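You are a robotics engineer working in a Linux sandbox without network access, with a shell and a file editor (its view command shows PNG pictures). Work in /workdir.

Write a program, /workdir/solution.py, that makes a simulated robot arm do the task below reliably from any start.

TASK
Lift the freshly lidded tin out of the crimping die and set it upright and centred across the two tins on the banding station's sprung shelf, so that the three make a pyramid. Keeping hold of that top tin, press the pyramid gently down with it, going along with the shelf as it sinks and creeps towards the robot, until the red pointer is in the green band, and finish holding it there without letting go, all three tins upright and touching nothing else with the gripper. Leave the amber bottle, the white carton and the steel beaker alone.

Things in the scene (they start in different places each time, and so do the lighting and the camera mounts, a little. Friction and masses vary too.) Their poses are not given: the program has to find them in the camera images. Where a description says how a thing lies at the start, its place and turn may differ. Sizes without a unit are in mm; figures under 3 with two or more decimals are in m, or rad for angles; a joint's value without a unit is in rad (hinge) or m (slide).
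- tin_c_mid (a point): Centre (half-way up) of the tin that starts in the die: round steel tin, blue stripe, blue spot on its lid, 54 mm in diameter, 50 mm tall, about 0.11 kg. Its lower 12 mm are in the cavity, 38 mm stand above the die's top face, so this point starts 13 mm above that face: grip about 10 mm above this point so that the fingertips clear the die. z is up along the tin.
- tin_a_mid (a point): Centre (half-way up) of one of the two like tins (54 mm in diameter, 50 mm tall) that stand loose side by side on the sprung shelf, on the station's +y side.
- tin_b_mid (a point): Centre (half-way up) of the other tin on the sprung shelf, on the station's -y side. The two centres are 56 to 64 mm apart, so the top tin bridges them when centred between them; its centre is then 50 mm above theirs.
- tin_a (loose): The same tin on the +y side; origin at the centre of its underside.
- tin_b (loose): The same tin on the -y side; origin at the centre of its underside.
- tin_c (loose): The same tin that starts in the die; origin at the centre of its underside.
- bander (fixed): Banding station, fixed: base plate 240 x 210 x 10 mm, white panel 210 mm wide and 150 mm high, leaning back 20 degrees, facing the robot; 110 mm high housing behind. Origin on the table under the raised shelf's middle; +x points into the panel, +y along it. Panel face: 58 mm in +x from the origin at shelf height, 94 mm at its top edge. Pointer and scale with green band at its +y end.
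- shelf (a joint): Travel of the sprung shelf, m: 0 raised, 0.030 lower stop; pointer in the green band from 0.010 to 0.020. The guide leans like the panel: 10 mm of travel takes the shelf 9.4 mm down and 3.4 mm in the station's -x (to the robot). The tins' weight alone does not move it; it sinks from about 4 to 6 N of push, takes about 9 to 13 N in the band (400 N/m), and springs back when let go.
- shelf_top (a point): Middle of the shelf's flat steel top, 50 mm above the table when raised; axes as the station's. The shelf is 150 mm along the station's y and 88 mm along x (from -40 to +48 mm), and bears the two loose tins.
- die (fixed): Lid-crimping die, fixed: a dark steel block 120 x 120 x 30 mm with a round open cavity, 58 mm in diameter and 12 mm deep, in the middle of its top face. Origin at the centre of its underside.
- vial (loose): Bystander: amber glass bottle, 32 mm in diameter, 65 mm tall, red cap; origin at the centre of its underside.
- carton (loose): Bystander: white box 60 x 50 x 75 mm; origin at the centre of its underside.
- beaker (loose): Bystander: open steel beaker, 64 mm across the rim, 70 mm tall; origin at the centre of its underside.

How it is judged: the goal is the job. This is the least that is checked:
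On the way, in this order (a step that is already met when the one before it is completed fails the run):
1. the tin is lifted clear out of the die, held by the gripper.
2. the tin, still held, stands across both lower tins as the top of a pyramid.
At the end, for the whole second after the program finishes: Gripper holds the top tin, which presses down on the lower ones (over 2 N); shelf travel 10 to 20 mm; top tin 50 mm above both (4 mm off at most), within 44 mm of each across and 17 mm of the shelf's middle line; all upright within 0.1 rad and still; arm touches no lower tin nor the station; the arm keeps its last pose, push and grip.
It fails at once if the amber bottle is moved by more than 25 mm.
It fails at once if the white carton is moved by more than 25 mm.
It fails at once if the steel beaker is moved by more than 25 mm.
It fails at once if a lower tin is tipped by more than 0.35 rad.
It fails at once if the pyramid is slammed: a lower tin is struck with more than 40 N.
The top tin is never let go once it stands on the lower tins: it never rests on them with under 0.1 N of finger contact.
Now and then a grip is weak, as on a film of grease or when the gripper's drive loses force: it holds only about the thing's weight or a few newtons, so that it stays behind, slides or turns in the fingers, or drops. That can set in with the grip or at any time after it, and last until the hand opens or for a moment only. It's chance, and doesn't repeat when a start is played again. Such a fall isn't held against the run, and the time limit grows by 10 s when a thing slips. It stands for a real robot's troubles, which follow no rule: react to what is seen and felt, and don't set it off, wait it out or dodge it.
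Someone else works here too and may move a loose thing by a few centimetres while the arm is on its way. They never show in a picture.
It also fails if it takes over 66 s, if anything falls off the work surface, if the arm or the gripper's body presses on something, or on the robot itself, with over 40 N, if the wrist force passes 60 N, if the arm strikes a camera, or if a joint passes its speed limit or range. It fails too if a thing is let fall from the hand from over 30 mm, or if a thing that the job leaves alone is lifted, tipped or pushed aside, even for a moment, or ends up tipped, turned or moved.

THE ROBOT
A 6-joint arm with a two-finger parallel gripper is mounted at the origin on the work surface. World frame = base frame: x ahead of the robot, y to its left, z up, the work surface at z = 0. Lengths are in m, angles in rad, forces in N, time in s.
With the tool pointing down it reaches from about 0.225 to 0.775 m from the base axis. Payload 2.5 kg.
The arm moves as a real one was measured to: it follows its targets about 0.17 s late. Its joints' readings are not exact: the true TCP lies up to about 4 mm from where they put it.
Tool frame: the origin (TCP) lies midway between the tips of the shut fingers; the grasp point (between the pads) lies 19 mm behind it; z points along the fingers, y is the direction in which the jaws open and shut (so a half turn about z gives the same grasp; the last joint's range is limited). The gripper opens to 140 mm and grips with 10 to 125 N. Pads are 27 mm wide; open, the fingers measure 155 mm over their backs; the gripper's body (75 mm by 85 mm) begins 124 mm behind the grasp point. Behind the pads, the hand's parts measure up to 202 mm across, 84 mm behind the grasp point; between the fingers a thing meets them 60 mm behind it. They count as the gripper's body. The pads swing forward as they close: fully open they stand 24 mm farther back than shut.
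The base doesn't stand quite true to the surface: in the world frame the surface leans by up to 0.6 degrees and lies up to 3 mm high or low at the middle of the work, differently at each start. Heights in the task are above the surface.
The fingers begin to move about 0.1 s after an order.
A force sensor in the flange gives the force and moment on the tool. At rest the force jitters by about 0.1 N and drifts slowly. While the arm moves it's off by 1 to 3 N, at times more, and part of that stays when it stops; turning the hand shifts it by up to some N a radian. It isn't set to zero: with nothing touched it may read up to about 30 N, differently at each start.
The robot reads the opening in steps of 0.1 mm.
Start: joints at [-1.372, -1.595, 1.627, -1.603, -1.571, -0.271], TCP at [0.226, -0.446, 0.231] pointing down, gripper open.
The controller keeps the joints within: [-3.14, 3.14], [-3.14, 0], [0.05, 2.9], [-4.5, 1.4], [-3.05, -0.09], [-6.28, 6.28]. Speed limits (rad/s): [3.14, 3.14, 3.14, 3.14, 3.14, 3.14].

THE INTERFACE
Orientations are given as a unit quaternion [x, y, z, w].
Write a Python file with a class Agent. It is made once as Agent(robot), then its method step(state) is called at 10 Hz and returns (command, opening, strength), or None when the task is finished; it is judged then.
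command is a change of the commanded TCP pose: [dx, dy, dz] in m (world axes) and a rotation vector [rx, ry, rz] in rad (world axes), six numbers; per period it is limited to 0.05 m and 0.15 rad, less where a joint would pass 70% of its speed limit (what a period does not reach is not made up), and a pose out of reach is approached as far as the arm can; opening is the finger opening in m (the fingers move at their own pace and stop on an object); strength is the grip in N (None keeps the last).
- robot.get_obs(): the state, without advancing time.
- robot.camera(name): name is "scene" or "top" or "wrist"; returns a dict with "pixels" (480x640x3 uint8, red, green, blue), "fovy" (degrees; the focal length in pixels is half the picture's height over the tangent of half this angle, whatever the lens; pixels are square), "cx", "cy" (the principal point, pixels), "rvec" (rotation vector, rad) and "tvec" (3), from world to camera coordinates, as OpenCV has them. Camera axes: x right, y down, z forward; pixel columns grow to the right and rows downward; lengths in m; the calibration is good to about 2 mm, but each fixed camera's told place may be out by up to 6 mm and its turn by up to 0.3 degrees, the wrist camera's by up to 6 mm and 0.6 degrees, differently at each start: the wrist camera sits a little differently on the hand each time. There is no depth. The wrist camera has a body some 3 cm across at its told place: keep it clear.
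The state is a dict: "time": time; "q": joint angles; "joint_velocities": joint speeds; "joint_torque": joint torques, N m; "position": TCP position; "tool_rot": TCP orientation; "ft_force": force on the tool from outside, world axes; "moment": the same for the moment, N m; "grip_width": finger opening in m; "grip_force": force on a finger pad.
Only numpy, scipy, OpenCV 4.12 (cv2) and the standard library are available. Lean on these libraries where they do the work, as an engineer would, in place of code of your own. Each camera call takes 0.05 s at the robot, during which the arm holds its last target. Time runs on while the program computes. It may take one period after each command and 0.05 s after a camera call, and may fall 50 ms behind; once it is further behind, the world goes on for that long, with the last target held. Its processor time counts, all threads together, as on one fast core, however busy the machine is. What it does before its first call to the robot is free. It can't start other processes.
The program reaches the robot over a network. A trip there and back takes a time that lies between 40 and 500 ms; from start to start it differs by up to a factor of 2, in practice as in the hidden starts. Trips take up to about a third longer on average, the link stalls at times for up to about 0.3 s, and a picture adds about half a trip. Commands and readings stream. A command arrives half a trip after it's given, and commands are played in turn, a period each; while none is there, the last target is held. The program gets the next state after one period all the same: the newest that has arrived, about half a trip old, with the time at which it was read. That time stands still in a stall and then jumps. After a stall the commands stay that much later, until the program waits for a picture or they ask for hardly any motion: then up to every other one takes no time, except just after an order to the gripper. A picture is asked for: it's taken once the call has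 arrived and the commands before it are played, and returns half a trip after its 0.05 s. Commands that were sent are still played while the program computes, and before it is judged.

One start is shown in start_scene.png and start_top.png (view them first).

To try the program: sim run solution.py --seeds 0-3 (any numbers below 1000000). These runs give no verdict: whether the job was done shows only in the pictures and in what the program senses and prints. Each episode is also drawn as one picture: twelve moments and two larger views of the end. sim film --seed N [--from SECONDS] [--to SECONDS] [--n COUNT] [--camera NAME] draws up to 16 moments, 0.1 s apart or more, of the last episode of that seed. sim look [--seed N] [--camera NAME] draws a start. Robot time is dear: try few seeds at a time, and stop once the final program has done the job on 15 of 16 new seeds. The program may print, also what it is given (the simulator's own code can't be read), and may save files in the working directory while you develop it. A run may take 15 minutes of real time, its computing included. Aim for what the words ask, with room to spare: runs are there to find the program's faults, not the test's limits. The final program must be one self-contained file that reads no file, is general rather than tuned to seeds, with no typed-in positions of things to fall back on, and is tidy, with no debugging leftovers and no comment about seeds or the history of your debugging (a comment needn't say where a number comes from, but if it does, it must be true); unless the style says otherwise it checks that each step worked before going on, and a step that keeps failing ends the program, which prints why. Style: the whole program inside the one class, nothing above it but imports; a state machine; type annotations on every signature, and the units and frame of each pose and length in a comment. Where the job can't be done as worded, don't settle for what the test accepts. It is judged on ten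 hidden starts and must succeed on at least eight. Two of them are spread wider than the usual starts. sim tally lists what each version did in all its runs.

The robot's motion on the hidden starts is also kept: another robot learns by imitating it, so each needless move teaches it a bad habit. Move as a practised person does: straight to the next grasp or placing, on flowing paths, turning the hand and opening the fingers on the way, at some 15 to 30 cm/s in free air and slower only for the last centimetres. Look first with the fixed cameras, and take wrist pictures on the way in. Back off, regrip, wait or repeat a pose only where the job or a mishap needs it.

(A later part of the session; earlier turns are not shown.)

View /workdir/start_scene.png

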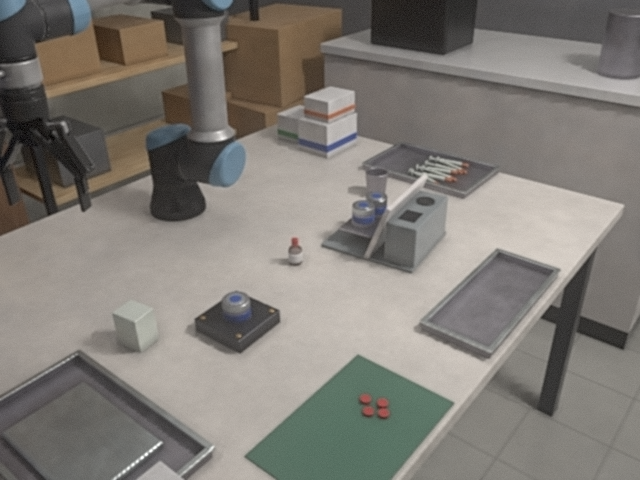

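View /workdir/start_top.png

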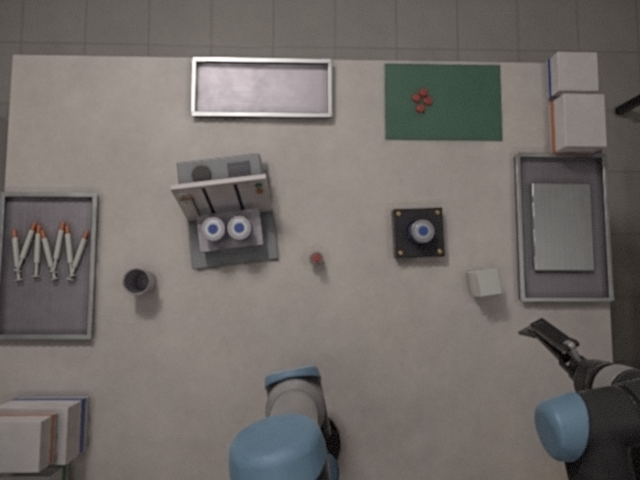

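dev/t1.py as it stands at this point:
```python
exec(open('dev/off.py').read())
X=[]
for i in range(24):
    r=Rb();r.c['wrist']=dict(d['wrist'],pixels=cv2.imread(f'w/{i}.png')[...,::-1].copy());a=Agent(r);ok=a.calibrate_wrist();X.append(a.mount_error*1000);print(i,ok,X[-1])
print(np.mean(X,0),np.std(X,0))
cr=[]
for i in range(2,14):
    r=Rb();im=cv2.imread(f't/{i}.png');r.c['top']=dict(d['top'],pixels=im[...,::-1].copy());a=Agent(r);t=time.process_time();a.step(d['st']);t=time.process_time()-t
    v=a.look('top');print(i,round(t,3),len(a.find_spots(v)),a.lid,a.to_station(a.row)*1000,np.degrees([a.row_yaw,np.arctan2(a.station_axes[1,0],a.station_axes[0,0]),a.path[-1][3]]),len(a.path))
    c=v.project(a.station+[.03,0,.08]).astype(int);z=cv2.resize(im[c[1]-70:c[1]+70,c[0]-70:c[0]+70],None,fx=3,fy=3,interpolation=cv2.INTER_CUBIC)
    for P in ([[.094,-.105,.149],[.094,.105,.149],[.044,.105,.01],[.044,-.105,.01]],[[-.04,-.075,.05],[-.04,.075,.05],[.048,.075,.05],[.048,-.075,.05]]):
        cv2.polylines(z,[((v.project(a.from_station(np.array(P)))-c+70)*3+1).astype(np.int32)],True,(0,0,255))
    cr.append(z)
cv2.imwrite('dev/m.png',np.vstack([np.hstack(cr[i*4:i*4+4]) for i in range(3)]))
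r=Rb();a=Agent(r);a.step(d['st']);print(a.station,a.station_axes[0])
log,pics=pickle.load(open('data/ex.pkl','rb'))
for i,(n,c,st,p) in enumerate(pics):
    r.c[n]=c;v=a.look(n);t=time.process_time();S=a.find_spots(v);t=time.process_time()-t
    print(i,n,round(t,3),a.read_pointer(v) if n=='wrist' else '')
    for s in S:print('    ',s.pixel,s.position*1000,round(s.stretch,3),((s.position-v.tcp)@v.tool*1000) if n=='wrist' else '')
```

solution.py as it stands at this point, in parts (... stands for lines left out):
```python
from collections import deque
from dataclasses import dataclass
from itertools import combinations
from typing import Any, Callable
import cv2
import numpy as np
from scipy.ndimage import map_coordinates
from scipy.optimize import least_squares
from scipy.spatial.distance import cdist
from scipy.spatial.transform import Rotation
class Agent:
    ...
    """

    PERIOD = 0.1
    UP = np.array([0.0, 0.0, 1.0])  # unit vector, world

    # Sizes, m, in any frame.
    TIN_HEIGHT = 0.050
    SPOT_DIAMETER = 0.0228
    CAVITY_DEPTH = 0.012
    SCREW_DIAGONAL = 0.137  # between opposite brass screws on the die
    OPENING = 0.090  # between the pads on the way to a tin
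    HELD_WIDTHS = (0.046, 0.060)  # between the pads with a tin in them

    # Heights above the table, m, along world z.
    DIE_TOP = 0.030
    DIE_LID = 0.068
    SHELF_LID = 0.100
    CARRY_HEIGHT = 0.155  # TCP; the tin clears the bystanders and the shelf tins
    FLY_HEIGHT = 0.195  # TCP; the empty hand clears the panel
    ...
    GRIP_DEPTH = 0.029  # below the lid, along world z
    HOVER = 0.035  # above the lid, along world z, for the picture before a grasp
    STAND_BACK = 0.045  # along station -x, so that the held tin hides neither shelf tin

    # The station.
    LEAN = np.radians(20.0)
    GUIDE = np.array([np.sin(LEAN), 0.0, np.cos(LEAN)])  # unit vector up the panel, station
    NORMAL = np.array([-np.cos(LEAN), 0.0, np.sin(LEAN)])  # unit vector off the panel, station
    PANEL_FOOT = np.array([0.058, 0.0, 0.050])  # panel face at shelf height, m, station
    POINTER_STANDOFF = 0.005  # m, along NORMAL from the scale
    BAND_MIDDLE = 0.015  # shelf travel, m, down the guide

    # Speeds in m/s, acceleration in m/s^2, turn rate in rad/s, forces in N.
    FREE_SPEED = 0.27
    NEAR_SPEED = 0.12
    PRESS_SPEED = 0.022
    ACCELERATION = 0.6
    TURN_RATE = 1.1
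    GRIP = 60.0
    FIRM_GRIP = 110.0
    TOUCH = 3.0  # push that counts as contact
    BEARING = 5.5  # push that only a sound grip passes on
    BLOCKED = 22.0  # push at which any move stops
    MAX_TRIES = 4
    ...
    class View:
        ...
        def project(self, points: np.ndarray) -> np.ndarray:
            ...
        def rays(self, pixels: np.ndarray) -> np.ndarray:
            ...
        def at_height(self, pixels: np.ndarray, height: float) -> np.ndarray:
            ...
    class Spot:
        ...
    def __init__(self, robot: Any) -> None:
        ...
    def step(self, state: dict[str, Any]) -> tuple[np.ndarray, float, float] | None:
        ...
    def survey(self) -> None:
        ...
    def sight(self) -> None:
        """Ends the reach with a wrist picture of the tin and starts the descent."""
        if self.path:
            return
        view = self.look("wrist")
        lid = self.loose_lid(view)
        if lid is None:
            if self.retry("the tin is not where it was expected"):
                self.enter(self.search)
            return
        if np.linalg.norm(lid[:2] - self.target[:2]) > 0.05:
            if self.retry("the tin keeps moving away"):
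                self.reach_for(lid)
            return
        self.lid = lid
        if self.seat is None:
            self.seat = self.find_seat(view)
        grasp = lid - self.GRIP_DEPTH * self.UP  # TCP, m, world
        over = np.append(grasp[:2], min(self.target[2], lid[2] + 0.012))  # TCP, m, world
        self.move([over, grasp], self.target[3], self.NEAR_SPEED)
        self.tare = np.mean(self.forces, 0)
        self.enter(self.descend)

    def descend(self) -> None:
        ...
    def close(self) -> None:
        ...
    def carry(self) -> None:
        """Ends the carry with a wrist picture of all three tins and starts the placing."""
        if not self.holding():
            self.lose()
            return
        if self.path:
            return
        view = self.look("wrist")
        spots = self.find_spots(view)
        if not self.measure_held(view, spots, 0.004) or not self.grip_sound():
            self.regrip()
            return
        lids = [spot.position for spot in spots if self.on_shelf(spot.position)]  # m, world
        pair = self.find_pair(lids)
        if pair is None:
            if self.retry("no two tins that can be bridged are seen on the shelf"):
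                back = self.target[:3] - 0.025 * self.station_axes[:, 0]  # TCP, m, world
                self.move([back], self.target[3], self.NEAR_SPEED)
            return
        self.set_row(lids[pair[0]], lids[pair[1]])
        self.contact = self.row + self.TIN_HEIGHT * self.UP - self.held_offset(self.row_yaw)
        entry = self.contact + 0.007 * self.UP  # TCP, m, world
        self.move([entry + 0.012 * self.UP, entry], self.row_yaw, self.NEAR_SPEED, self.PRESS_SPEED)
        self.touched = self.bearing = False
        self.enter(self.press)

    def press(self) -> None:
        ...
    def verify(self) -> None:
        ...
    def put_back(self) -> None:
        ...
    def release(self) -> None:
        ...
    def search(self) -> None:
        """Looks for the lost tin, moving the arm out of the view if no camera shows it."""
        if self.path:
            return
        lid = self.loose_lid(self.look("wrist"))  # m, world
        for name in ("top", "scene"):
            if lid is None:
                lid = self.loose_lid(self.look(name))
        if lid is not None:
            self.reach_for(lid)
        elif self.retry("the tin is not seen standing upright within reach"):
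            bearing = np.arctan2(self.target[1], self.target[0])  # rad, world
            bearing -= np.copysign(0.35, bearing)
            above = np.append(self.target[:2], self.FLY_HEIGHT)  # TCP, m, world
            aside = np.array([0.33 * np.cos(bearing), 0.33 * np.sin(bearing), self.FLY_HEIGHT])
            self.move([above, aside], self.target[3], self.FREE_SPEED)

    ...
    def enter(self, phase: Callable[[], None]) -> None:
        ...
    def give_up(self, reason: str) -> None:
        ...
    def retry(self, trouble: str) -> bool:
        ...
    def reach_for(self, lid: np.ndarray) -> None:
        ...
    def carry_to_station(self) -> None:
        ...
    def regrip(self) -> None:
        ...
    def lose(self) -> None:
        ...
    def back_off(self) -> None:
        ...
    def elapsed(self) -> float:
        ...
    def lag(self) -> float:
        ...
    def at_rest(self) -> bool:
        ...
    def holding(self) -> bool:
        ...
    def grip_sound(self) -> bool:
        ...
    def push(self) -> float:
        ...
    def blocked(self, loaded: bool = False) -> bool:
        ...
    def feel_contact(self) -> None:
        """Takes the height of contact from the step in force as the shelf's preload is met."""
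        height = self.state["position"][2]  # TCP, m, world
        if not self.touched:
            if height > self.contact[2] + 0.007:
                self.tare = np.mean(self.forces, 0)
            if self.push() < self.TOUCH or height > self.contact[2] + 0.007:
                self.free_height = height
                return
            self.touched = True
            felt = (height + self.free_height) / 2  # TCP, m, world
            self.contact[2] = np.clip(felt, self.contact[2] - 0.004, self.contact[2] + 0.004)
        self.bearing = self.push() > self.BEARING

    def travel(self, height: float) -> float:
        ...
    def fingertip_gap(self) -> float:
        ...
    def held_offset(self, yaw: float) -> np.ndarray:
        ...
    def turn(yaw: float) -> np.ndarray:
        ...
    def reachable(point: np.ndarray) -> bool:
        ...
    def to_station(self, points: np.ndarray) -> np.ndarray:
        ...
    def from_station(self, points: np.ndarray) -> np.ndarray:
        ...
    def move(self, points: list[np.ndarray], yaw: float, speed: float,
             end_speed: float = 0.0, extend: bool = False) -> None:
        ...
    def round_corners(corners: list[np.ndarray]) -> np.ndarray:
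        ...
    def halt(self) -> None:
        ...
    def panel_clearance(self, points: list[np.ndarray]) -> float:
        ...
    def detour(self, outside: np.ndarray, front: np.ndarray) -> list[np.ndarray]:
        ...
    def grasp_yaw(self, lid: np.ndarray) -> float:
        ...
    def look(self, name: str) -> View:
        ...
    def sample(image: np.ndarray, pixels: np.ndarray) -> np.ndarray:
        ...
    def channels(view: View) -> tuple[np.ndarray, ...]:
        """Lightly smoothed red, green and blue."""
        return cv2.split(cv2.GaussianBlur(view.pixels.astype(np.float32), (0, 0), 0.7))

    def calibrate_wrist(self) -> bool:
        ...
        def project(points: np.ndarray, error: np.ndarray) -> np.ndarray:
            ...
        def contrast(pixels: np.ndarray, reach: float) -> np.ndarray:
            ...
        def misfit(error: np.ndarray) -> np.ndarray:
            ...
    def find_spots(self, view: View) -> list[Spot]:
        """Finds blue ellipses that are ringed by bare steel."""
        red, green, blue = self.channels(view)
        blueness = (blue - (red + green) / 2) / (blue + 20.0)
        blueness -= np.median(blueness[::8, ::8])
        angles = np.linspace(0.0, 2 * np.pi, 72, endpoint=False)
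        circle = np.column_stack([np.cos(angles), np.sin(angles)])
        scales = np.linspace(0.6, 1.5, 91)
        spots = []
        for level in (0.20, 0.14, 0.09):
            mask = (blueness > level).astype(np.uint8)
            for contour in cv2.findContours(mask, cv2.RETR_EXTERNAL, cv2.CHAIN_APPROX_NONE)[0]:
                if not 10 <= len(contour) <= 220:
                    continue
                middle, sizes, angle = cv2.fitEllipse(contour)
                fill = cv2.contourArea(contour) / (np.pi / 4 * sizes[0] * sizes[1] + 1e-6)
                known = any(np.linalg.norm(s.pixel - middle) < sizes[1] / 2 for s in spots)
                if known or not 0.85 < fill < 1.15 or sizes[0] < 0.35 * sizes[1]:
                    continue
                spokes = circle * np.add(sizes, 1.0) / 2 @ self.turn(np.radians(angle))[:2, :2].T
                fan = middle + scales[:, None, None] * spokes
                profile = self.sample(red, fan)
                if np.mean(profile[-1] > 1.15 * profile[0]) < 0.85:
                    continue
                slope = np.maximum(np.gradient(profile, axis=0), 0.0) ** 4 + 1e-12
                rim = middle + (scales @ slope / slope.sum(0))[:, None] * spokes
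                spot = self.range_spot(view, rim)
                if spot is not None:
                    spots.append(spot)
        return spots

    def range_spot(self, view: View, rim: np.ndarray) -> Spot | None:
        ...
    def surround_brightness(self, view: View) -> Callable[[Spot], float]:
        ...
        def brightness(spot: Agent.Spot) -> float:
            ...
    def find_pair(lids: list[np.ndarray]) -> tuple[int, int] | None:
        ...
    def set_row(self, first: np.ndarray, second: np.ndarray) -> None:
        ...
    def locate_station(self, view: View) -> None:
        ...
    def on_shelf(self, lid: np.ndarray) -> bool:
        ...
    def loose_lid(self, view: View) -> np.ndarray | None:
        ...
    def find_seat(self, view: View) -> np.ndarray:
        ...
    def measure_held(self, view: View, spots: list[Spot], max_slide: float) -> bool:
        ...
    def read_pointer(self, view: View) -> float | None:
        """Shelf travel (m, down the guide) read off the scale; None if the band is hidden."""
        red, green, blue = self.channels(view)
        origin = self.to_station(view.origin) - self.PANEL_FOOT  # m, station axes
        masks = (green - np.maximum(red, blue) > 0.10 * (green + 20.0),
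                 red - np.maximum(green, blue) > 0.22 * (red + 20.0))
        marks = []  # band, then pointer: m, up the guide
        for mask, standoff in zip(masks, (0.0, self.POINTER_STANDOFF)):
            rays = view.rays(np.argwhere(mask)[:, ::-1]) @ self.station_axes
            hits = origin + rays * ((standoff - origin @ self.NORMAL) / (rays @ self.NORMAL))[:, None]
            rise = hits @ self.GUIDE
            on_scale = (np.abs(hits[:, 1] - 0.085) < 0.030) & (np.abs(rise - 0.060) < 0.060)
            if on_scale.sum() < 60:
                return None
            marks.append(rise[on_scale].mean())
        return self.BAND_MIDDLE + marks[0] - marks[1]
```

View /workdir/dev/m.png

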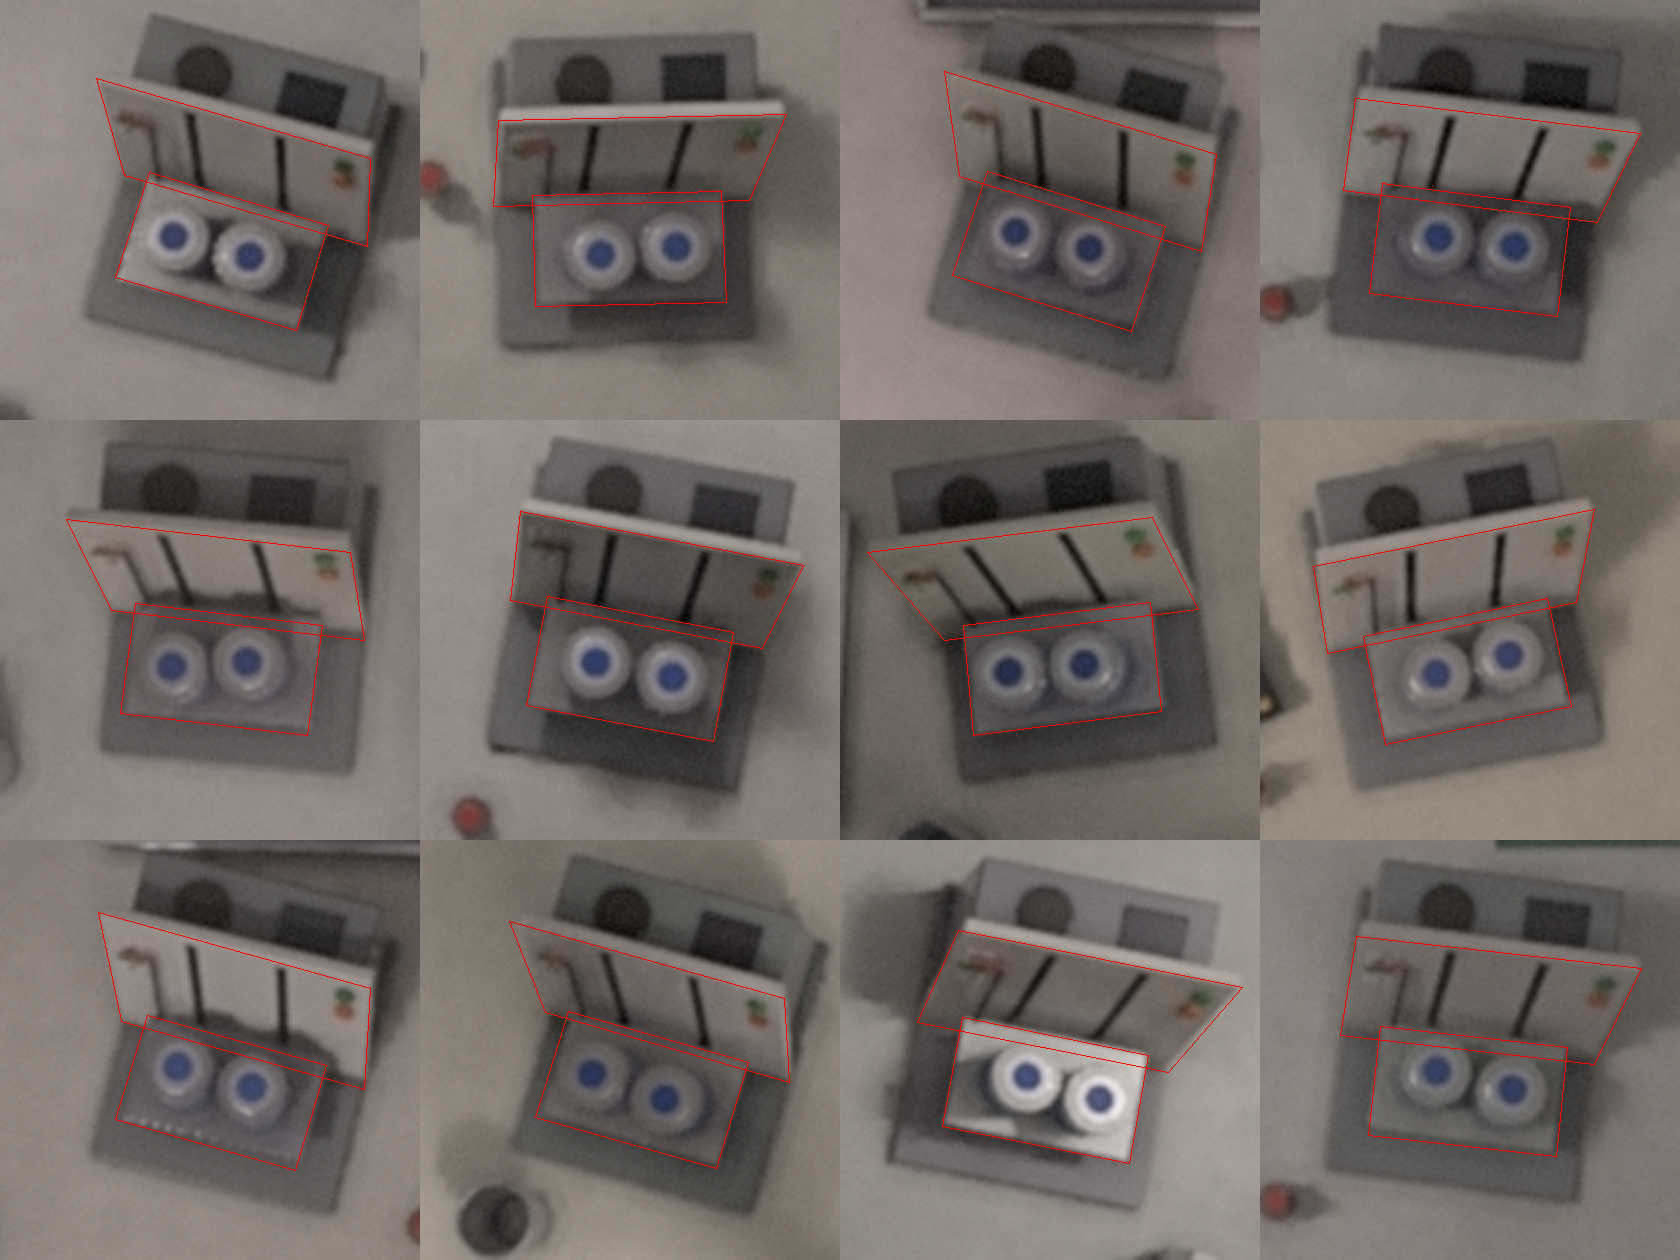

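```bash
cd /workdir; python3 - <<'E'
s=open('solution.py').read()
s=s.replace("SPOT_DIAMETER = 0.0228","SPOT_DIAMETER = 0.0238")
s=s.replace('''        for name in ("top", "scene"):
            if lid is None:
                lid = self.loose_lid(self.look(name))
''','''        if lid is None:
            lid = self.loose_lid(self.look("top"))
''')
i=s.index("        origin = self.to_station(view.origin) - self.PANEL_FOOT")
s=s[:i]+'''        masks = (green - np.maximum(red, blue) > 0.10 * (green + 20.0),
                 red - np.maximum(green, blue) > 0.22 * (red + 20.0))
        marks = []  # band, then pointer, as seen at the band's height: m, station
        for mask in masks:
            seen = self.to_station(view.at_height(np.argwhere(mask)[:, ::-1], self.BAND[2]))
            seen = seen[np.all(np.abs(seen - self.BAND) < 0.035, axis=1)]
            if len(seen) < 60:
                return None
            marks.append(seen.mean(0))
        band, pointer = marks
        camera = self.to_station(view.origin)  # m, station
        ray = pointer - camera
        reach = (self.POINTER_STANDOFF + (band - camera) @ self.NORMAL) / (ray @ self.NORMAL)
        return self.BAND_MIDDLE + (band - camera - reach * ray) @ self.GUIDE
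'''
s=s.replace('''    POINTER_STANDOFF =''','''    BAND = np.array([0.079, 0.085, 0.113])  # middle of the green band, m, station
    POINTER_STANDOFF =''')
s=s.replace("self.contact[2] - 0.004, self.contact[2] + 0.004","self.contact[2] - 0.007, self.contact[2] + 0.007")
s=s.replace("entry = self.contact + 0.007 * self.UP","entry = self.contact + 0.009 * self.UP")
s=s.replace("height > self.contact[2] + 0.007","height > self.contact[2] + 0.009")
open('solution.py','w').write(s)
E
python3 dev/t1.py | tail -24
cat > dev/wrap.py <<'E'
_Base=Agent
import pickle,os,time as _t
FAULT=None
class Agent(_Base):
    def __init__(s,robot):
        s.L=[];s.P=[];super().__init__(robot);s.prev=None;s.k=len(os.listdir('/workdir/runs'));s.fn=f'/workdir/runs/{s.k}.pkl';open(s.fn,'w');print('log',s.k);s.ft=None
        np.set_printoptions(suppress=True,precision=1,linewidth=200)
    def look(s,n):
        v=super().look(n);s.P.append((n,s.phase.__name__,s.state['time'],dict(vars(v))));return v
    def measure_held(s,v,sp,m):
        ok=super().measure_held(v,sp,m);print('   held',s.held*1000,ok,[round(x.stretch,3) for x in sp]);return ok
    def read_pointer(s,v):
        t=super().read_pointer(v);print('   pointer',t and round(t*1000,1),'felt',round(s.travel(v.tcp[2])*1000,1),'contact',s.contact*1000);return t
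    def set_row(s,a,b):
        super().set_row(a,b);print('   row',s.row*1000,round(np.linalg.norm(a-b)*1000,1),round(np.degrees(s.row_yaw),1))
    def step(s,st):
        o=super().step(st);ph=s.phase.__name__ if s.phase else None
        if ph!=s.prev:
            print(round(st['time'],2),ph,{'sight':s.lid*1000,'descend':(s.lid*1000,None if s.seat is None else s.seat*1000),'press':s.contact*1000,'carry':(st['grip_width'],round(st['grip_force']),st['ft_force']-s.tare)}.get(ph,''));s.prev=ph
        if o is not None and FAULT: o=FAULT(s,st,o,ph)
        s.L.append((st,s.target.copy(),ph,s.tare.copy()))
        if o is None or len(s.L)%150==0: pickle.dump((s.L,s.P),open(s.fn,'wb'))
        return o
E
mkdir -p runs; cat solution.py dev/wrap.py > dev/w.py; sim run dev/w.py --seeds 1-4
```

```text
6 wrist 0.009 None
     [297.06 293.83] [670.8  -41.48  70.92] 0.993 [  2.68   0.3  -33.6 ]
7 wrist 0.008 None
     [297.03 293.84] [671.02 -41.56 192.74] 0.995 [  2.84   0.31 -34.  ]
8 wrist 0.012 None
     [297.05 293.85] [459.38 213.63 203.55] 0.996 [  2.66   0.29 -33.58]
     [267.05 214.79] [501.38 228.91  99.01] 1.005 [ 34.03 -31.58  70.94]
     [338.94 214.04] [475.18 172.88 101.14] 0.998 [34.48 30.28 68.82]
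9 top 0.017 
     [236.43 236.21] [493.5  189.14  -4.96] 1.014 
     [212.25 224.76] [532.9  268.89 -93.86] 1.06 
10 scene 0.014 
11 wrist 0.013 None
     [297.07 293.83] [467.76 213.21 188.41] 0.994 [  2.68   0.31 -33.6 ]
     [268.74 226.79] [501.39 228.61  99.89] 1.003 [ 26.44 -28.1   54.89]
     [344.02 225.95] [475.28 172.72 101.57] 1.0 [26.93 33.58 53.23]
12 wrist 0.009 None
     [297.09 293.81] [499.15 198.24 169.69] 0.992 [  2.59   0.3  -33.34]
13 wrist 0.009 0.014868161318997434
     [297.11 293.77] [495.28 200.19 139.32] 0.992 [  2.67   0.32 -33.47]
14 top 0.015 
15 scene 0.012 
16 wrist 0.01 0.020721966334907194
     [297.11 293.76] [493.42 201.08 133.48] 0.992 [  2.66   0.32 -33.44]
seed 1: ran (12.45 s)
  peaks (forces smoothed over 0.04 s; joint_speed as a share of its limit): {'wrist_N': 9.27, 'joint_speed': 0.22}
  printed:
    log 1
       row [ 547.  -103.8  100. ] 61.9 22.4
    0.0 sight [543.8 233.4  68. ]
    4.06 descend (array([546.2, 227.5,  68.6]), array([546.2, 227.5,  68.6]))
    5.35 close 
    5.85 carry (0.05181, 43, array([-8.6, -3.5, 29.1]))
       held [  0.4   0.3 -28.3] True [np.float64(1.002), np.float64(1.005), np.float64(0.997)]
       row [ 550.5 -110.3   98. ] 62.5 22.2
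    7.95 press [ 550.  -110.1  119.7]
    10.55 verify 
       held [  0.5   0.3 -28.4] True [np.float64(1.0)]
       pointer 14.3 felt 14.0 contact [ 550.  -110.1  123.1]
    Done: shelf travel 14.3 mm, push 10.7 N.
    10.65 None 
seed 2: ran (11.61 s)
  peaks (forces smoothed over 0.04 s; joint_speed as a share of its limit): {'wrist_N': 9.96, 'joint_speed': 0.18}
  printed:
    log 3
       row [519.4 216.8 100. ] 60.8 -14.0
    0.0 sight [581.4 -80.1  68. ]
    3.14 descend (array([574.2, -77.5,  67.8]), array([574.2, -77.5,  67.8]))
    4.53 close 
    5.03 carry (0.05181, 43, array([-9.1,  2. , 27.6]))
       held [ -0.1  -0.1 -28.1] True [np.float64(0.999), np.float64(1.007), np.float64(0.994)]
       row [509.5 218.   99.5] 60.7 -14.1
    7.13 press [509.6 217.9 121.3]
    9.72 verify 
       held [ -0.2  -0.1 -27.8] True [np.float64(1.001)]
       pointer 14.9 felt 14.0 contact [509.6 217.9 122.8]
    Done: shelf travel 14.9 mm, push 11.6 N.
    9.82 None 
seed 3: ran (31.1 s)
  peaks (forces smoothed over 0.04 s; joint_speed as a share of its limit): {'wrist_N': 8.39, 'joint_speed': 0.21}
  printed:
    log 0
       row [ 433.2 -142.4  100. ] 58.9 7.2
    0.0 sight [577.3 121.7  68. ]
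    3.8 descend (array([574.2, 128.4,  69. ]), array([574.2, 128.4,  69. ]))
    5.0 close 
    5.5 carry (0.05104, 61, array([-0.7, -0.7,  5.5]))
       held [  0.   0. -29.] False [np.float64(1.007), np.float64(0.989)]
    Trying again: the tin slips in the fingers.
    7.6 put_back 
    11.32 release 
    11.72 sight [574.2 128.4  69. ]
    11.82 descend (array([574.5, 128. ,  68.4]), array([574.2, 128.4,  69. ]))
    12.22 close 
    12.71 carry (0.05104, 61, array([-0.2,  0. ,  4. ]))
       held [  0.   0. -29.] False [np.float64(1.008), np.float64(0.99)]
    Trying again: the tin slips in the fingers.
    14.81 put_back 
    18.52 release 
    19.02 sight [574.2 128.4  69. ]
    19.12 descend (array([574.3, 128.2,  68.5]), array([574.2, 128.4,  69. ]))
    19.52 close 
    20.02 carry (0.05104, 61, array([0.1, 1. , 5.6]))
       held [  0.   0. -29.] False [np.float64(0.991), np.float64(1.007)]
    Trying again: the tin slips in the fingers.
    22.12 put_back 
    25.82 release 
    26.32 sight [574.2 128.4  69. ]
    26.43 descend (array([574.3, 128.1,  68.5]), array([574.2, 128.4,  69. ]))
    26.82 close 
    27.32 carry (0.05104, 61, array([-0. , -0.8,  5.7]))
       held [  0.   0. -29.] False [np.float64(0.993), np.float64(1.007)]
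    Stopped: the tin slips in the fingers.
    29.43 None 
seed 4: ran (10.59 s)
  peaks (forces smoothed over 0.04 s; joint_speed as a share of its limit): {'wrist_N': 9.45, 'joint_speed': 0.17}
  printed:
    log 2
       row [583.1 158.7 100. ] 59.7 -12.3
    0.0 sight [ 591.2 -209.1   68. ]
    2.64 descend (array([ 596.2, -205.3,   71.8]), array([ 596.2, -205.3,   71.8]))
    3.7 close 
    4.2 carry (0.05104, 62, array([-0.8,  0.7,  8. ]))
       held [  0.3   0.1 -27.8] True [np.float64(0.996), np.float64(1.009), np.float64(0.99)]
       row [583.7 163.1  99.7] 60.5 -11.9
    6.4 press [583.4 163.2 121.9]
    8.87 verify 
       held [  0.4   0.1 -28.1] True [np.float64(0.994)]
       pointer None felt 13.9 contact [583.4 163.2 125.6]
    Done: shelf travel 13.6 mm, push 10.9 N.
    8.97 None 
seed 1 drawn, picture: /workdir/pics/film_7_1.png
seed 2 drawn, picture: /workdir/pics/film_7_2.png
seed 3 drawn, picture: /workdir/pics/film_7_3.png
seed 4 drawn, picture: /workdir/pics/film_7_4.png
4 run
```

```bash
cd /workdir; python3 -c "
import cv2,numpy as np,pickle
a=pickle.load(open('runs/0.pkl','rb'))[1];b=pickle.load(open('runs/2.pkl','rb'))[1]
z=lambda p:cv2.resize(p[3]['pixels'][100:380,60:420,::-1],None,fx=2.5,fy=2.5,interpolation=cv2.INTER_CUBIC)
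cv2.imwrite('dev/m.png',np.vstack([np.hstack([z(a[2]),z(a[3])]),np.hstack([z(b[3]),z(b[4])])]))
print(a[3][3]['pixels'][290,270:325:2].T)
"
```

View /workdir/dev/m.png

View /workdir/pics/film_7_1.png

```text
[[117 109 163  82  88  88  87  89  93  88  92  90  93  88  88  90  90  85
   92  85  87  88  59 169 175 152 161 146]
 [114 106 162  85  94  95  94  96 100  95  99  97 100  96  96  99  98  93
  100  94  96  96  64 167 171 148 157 142]
 [111 105 168 104 123 127 127 129 133 129 133 132 135 131 132 134 134 129
  137 130 133 130  86 173 169 144 154 138]]
```

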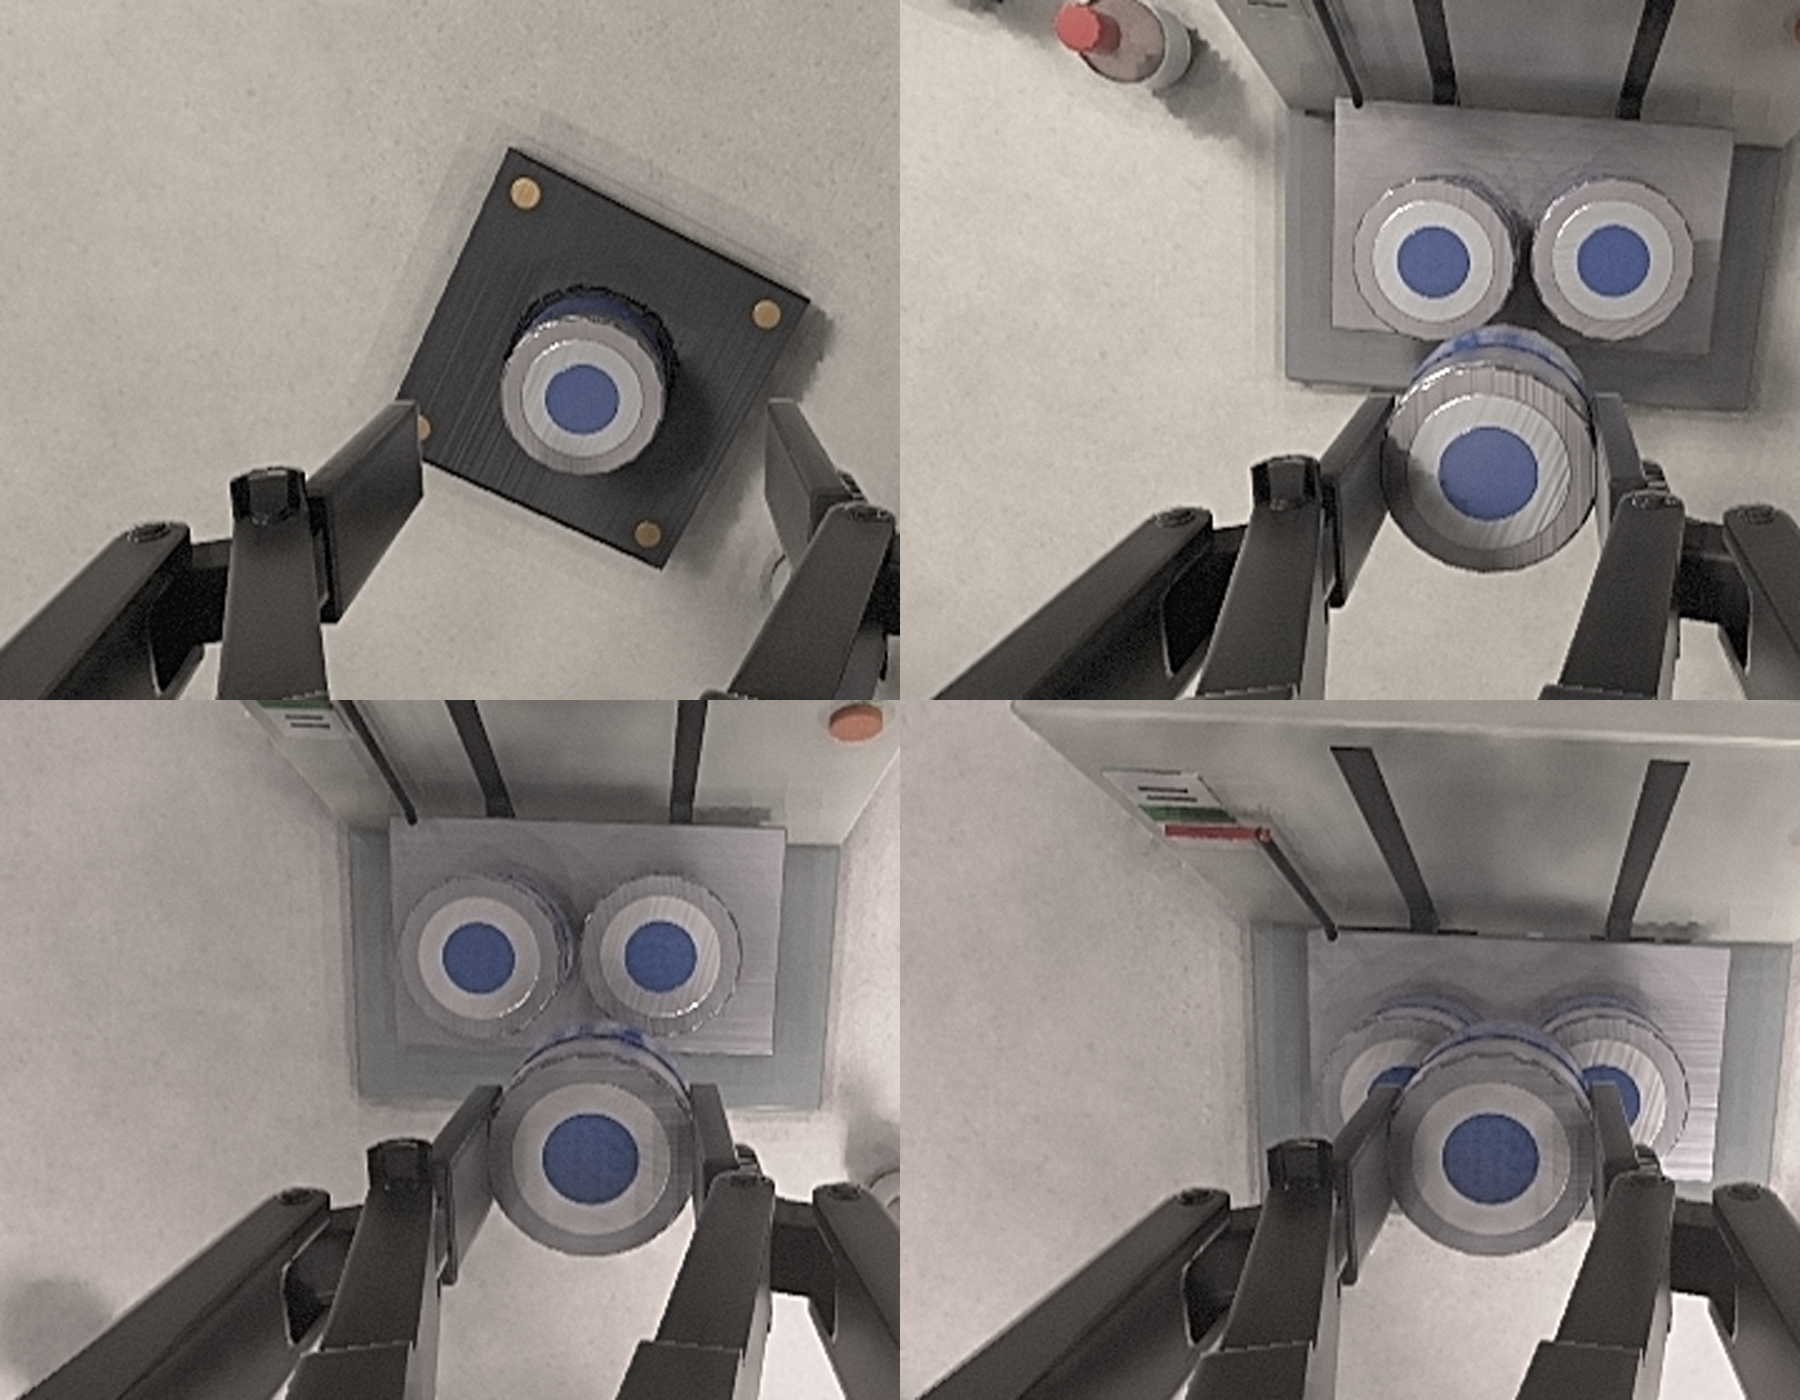

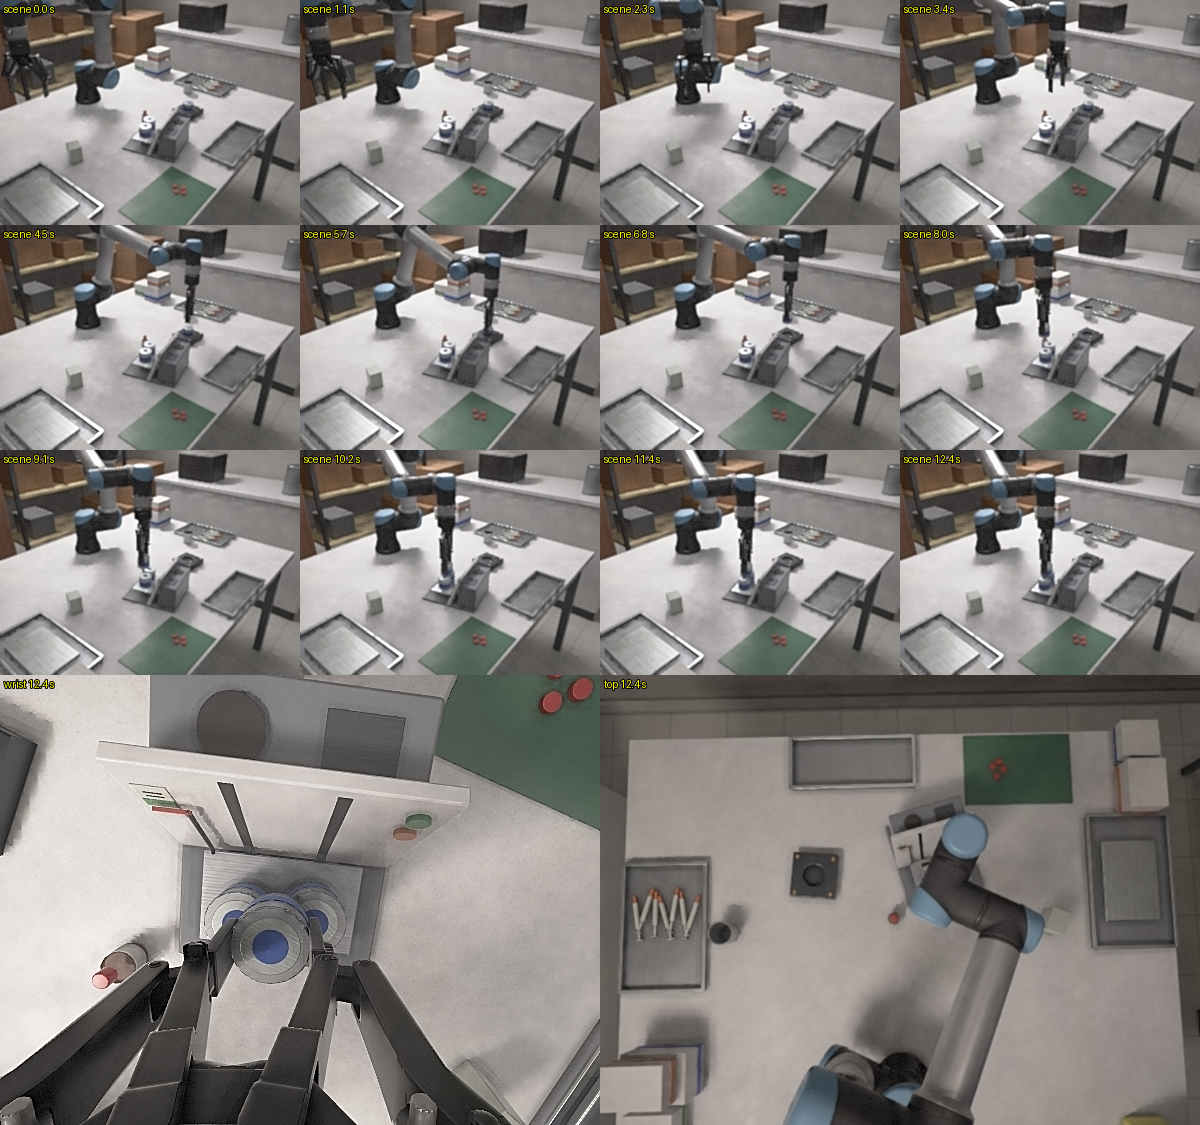

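```bash
cd /workdir; python3 - <<'E'
s=open('solution.py').read()
s=s.replace('''        """Lightly smoothed red, green and blue."""
        return cv2.split(cv2.GaussianBlur(view.pixels.astype(np.float32), (0, 0), 0.7))
''','''        """Red, green and blue, lightly smoothed and balanced so that the table is grey."""
        image = cv2.GaussianBlur(view.pixels.astype(np.float32), (0, 0), 0.7)
        thinned = image[::8, ::8] + 1.0
        tint = np.median(thinned / thinned.mean(axis=2, keepdims=True), axis=(0, 1))
        return cv2.split(image / tint)
''')
i=s.index("        blueness = (blue - (red");j=s.index("        angles = np.linspace(0.0, 2 * np.pi, 72")
s=s[:i]+'''        chroma = blue - (red + green) / 2
        blueness = chroma / (blue + 20.0)
'''+s[j:]
i=s.index("                fan = middle +");j=s.index("                spot = self.range_spot")
s=s[:i]+'''                profile = self.sample(chroma, middle + scales[:, None, None] * spokes)
                inside, outside = profile[:10].mean(0), profile[-10:].mean(0)
                if np.mean(outside < 0.6 * inside) < 0.85:
                    continue
                # The rim lies where each spoke has lost half its colour.
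                colour = (profile - outside) / np.maximum(inside - outside, 1.0)
                radii = scales[0] + np.ptp(scales) * np.clip(2 * colour - 0.5, 0.0, 1.0).mean(0)
                rim = middle + radii[:, None] * spokes
'''+s[j:]
s=s.replace("scales = np.linspace(0.6, 1.5, 91)","scales = np.linspace(0.5, 1.5, 60)")
s=s.replace("0.10 * (green + 20.0)","0.07 * (green + 20.0)").replace("len(seen) < 60","len(seen) < 40")
open('solution.py','w').write(s)
E
cat > dev/t2.py <<'E'
exec(open('dev/off.py').read())
for k in sys.argv[1:]:
    L,P=pickle.load(open(f'runs/{k}.pkl','rb'));a=Agent(Rb());print('run',k)
    for n,ph,t,v in P[:7]:
        v=Agent.View(**v);S=a.find_spots(v)
        if n=='top' and ph=='survey':
            l=[v.at_height(s.pixel,.1) for s in S];p=a.find_pair(l);a.set_row(l[p[0]],l[p[1]]);a.locate_station(v);print(' top',len(S));continue
        if ph=='survey':continue
        print(' ',ph,[(((s.position-v.tcp)@v.tool*1000).round(1).tolist(),float(round(s.position[2]*1000,1)),float(round(s.stretch,3))) for s in S],a.read_pointer(v) if ph=='verify' else '')
E
python3 dev/t2.py 0 1 2 3; python3 dev/t1.py | tail -52
```

```text
run 0
 top 3
  sight [([-180.0, 266.7, 19.9], 93.8, 0.967), ([-3.8, -7.8, 51.3], 62.2, 0.994)] 
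  carry [([-0.8, -0.1, -24.8], 179.7, 0.988), ([39.6, -24.8, 69.0], 85.9, 1.008), ([40.2, 35.9, 64.6], 90.3, 0.991)] 
  sight [([-0.7, 0.0, -25.5], 65.4, 0.998)] 
  carry [([-1.0, -0.0, -25.0], 179.9, 0.983), ([39.9, 36.4, 65.2], 89.6, 0.992), ([39.3, -24.4, 69.2], 85.7, 1.009)] 
  sight [([-0.9, -0.1, -25.6], 65.6, 0.996)] 
run 1
 top 3
  sight [([-0.1, 4.7, 50.0], 62.8, 1.001)] 
  carry [([-0.9, -0.1, -25.1], 180.0, 1.01), ([39.8, -10.9, 61.0], 93.8, 0.996), ([39.8, 52.5, 61.7], 93.1, 1.004)] 
  verify [([-0.8, -0.1, -25.3], 135.2, 1.005)] 0.014622541478758815
run 2
 top 3
  sight [([3.7, -6.8, 47.8], 64.8, 0.995)] 
  carry [([-1.1, -0.2, -23.8], 178.7, 1.005), ([40.0, -42.9, 61.7], 93.2, 1.004), ([40.3, 18.6, 59.7], 95.2, 0.993)] 
  verify [([-0.7, -0.1, -24.6], 137.2, 0.995)] 0.013643447511578716
run 3
 top 3
  sight [([-8.0, -2.9, 49.1], 63.5, 0.993)] 
  carry [([-0.5, -0.2, -27.3], 182.2, 1.03), ([31.9, 21.8, 60.1], 94.8, 0.989), ([31.3, -40.2, 62.3], 92.5, 0.998)] 
  verify [([-0.3, -0.1, -28.0], 137.6, 1.023)] 0.015442924177064672
23 True [ 2.36 -3.02  6.23 -0.85]
[ 1.58 -1.69  2.17  1.87] [2.29 2.26 2.57 4.15]
2 0.068 3 [ 0.58 -0.08  0.07] [  2.49  -1.34 100.  ] [-15.28 -16.78 -15.28] 24
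3 0.067 3 [0.6  0.09 0.07] [  0.07   2.   100.  ] [4.97 1.97 4.97] 31
4 0.065 3 [ 0.58 -0.23  0.07] [  5.75   1.7  100.  ] [-13.45 -16.45 -13.45] 21
5 0.066 3 [0.54 0.13 0.07] [  5.95   0.78 100.  ] [-7.43 -7.43 -7.43] 30
6 0.064 3 [ 0.67 -0.08  0.07] [  2.23  -1.73 100.  ] [ 3.33 -7.17  3.33] 26
7 0.065 3 [0.45 0.28 0.07] [  0.   0. 100.] [-11.49 -11.49 -11.49] 33
8 0.064 3 [ 0.56 -0.13  0.07] [ -0.24  -1.99 100.  ] [5.33 6.83 5.33] 22
9 0.064 3 [0.5  0.1  0.07] [  4.31   1.18 100.  ] [14.23 11.23 14.23] 28
10 0.065 3 [ 0.6  -0.14  0.07] [  7.74   2.04 100.  ] [-16.25 -14.75 -16.25] 23
11 0.09 3 [ 0.43 -0.07  0.07] [  1.23  -3.81 100.  ] [-19.4 -17.9 -19.4] 21
12 0.065 3 [0.43 0.26 0.07] [  2.37  -1.54 100.  ] [-17.95 -11.95 -17.95] 32
13 0.067 3 [0.55 0.11 0.07] [  5.71   2.72 100.  ] [-14.55  -7.05 -14.55] 29
[0.5 0.2 0. ] [0.95 0.3  0.  ]
0 top 0.013 
     [236.4  236.15] [500.19 201.17 -77.06] 1.053 
     [212.15 224.92] [531.32 267.02 -83.95] 1.016 
     [330.09 155.8 ] [708.83 -47.79 -56.76] 0.996 
1 wrist 0.009 None
2 wrist 0.008 None
     [305.28 246.02] [667.22 -37.77  54.53] 0.999 [-11.95  -2.49 145.44]
3 wrist 0.009 None
     [302.31 271.39] [667.64 -39.18  60.62] 1.002 [-11.08  -1.12  51.66]
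4 wrist 0.008 None
     [301.68 276.25] [667.64 -39.31  61.06] 1.003 [-11.04  -1.    38.94]
5 wrist 0.009 None
     [298.12 293.91] [668.03 -40.34  63.87] 1.002 [ -0.11   0.43 -26.67]
6 wrist 0.008 None
     [297.13 293.72] [669.21 -40.35  65.86] 0.99 [  0.76  -0.03 -28.54]
7 wrist 0.008 None
     [297.12 293.75] [669.74 -40.68 188.72] 0.993 [  1.31   0.07 -29.99]
8 wrist 0.01 -0.003911967668451876
     [297.18 293.75] [457.45 214.95 197.54] 0.992 [  0.36  -0.07 -27.58]
     [267.08 214.69] [500.88 230.62  90.34] 1.0 [ 32.85 -32.9   79.62]
     [339.03 214.05] [473.86 172.92  92.87] 1.004 [33.27 30.81 77.09]
9 top 0.013 
     [236.34 236.18] [ 504.64  209.55 -126.74] 0.985 
     [212.1  225.03] [526.36 258.35 -43.08] 0.979 
10 scene 0.012 
11 wrist 0.011 -0.004097001326063273
     [297.18 293.71] [465.75 214.6  182.11] 0.99 [  0.28  -0.09 -27.3 ]
     [268.52 226.36] [499.77 233.07  79.27] 1.046 [ 23.07 -31.43  75.52]
     [344.16 226.08] [473.91 172.75  95.37] 1.003 [25.69 34.15 59.44]
12 wrist 0.008 None
     [297.17 293.72] [496.93 199.81 162.76] 0.99 [ -0.09  -0.16 -26.4 ]
13 wrist 0.01 0.014796054760337865
     [297.19 293.69] [492.94 201.85 131.99] 0.992 [ -0.17  -0.17 -26.15]
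14 top 0.013 
15 scene 0.011 
16 wrist 0.01 0.020761095551613436
     [297.18 293.67] [491.14 202.71 126.29] 0.991 [ -0.12  -0.16 -26.25]
```

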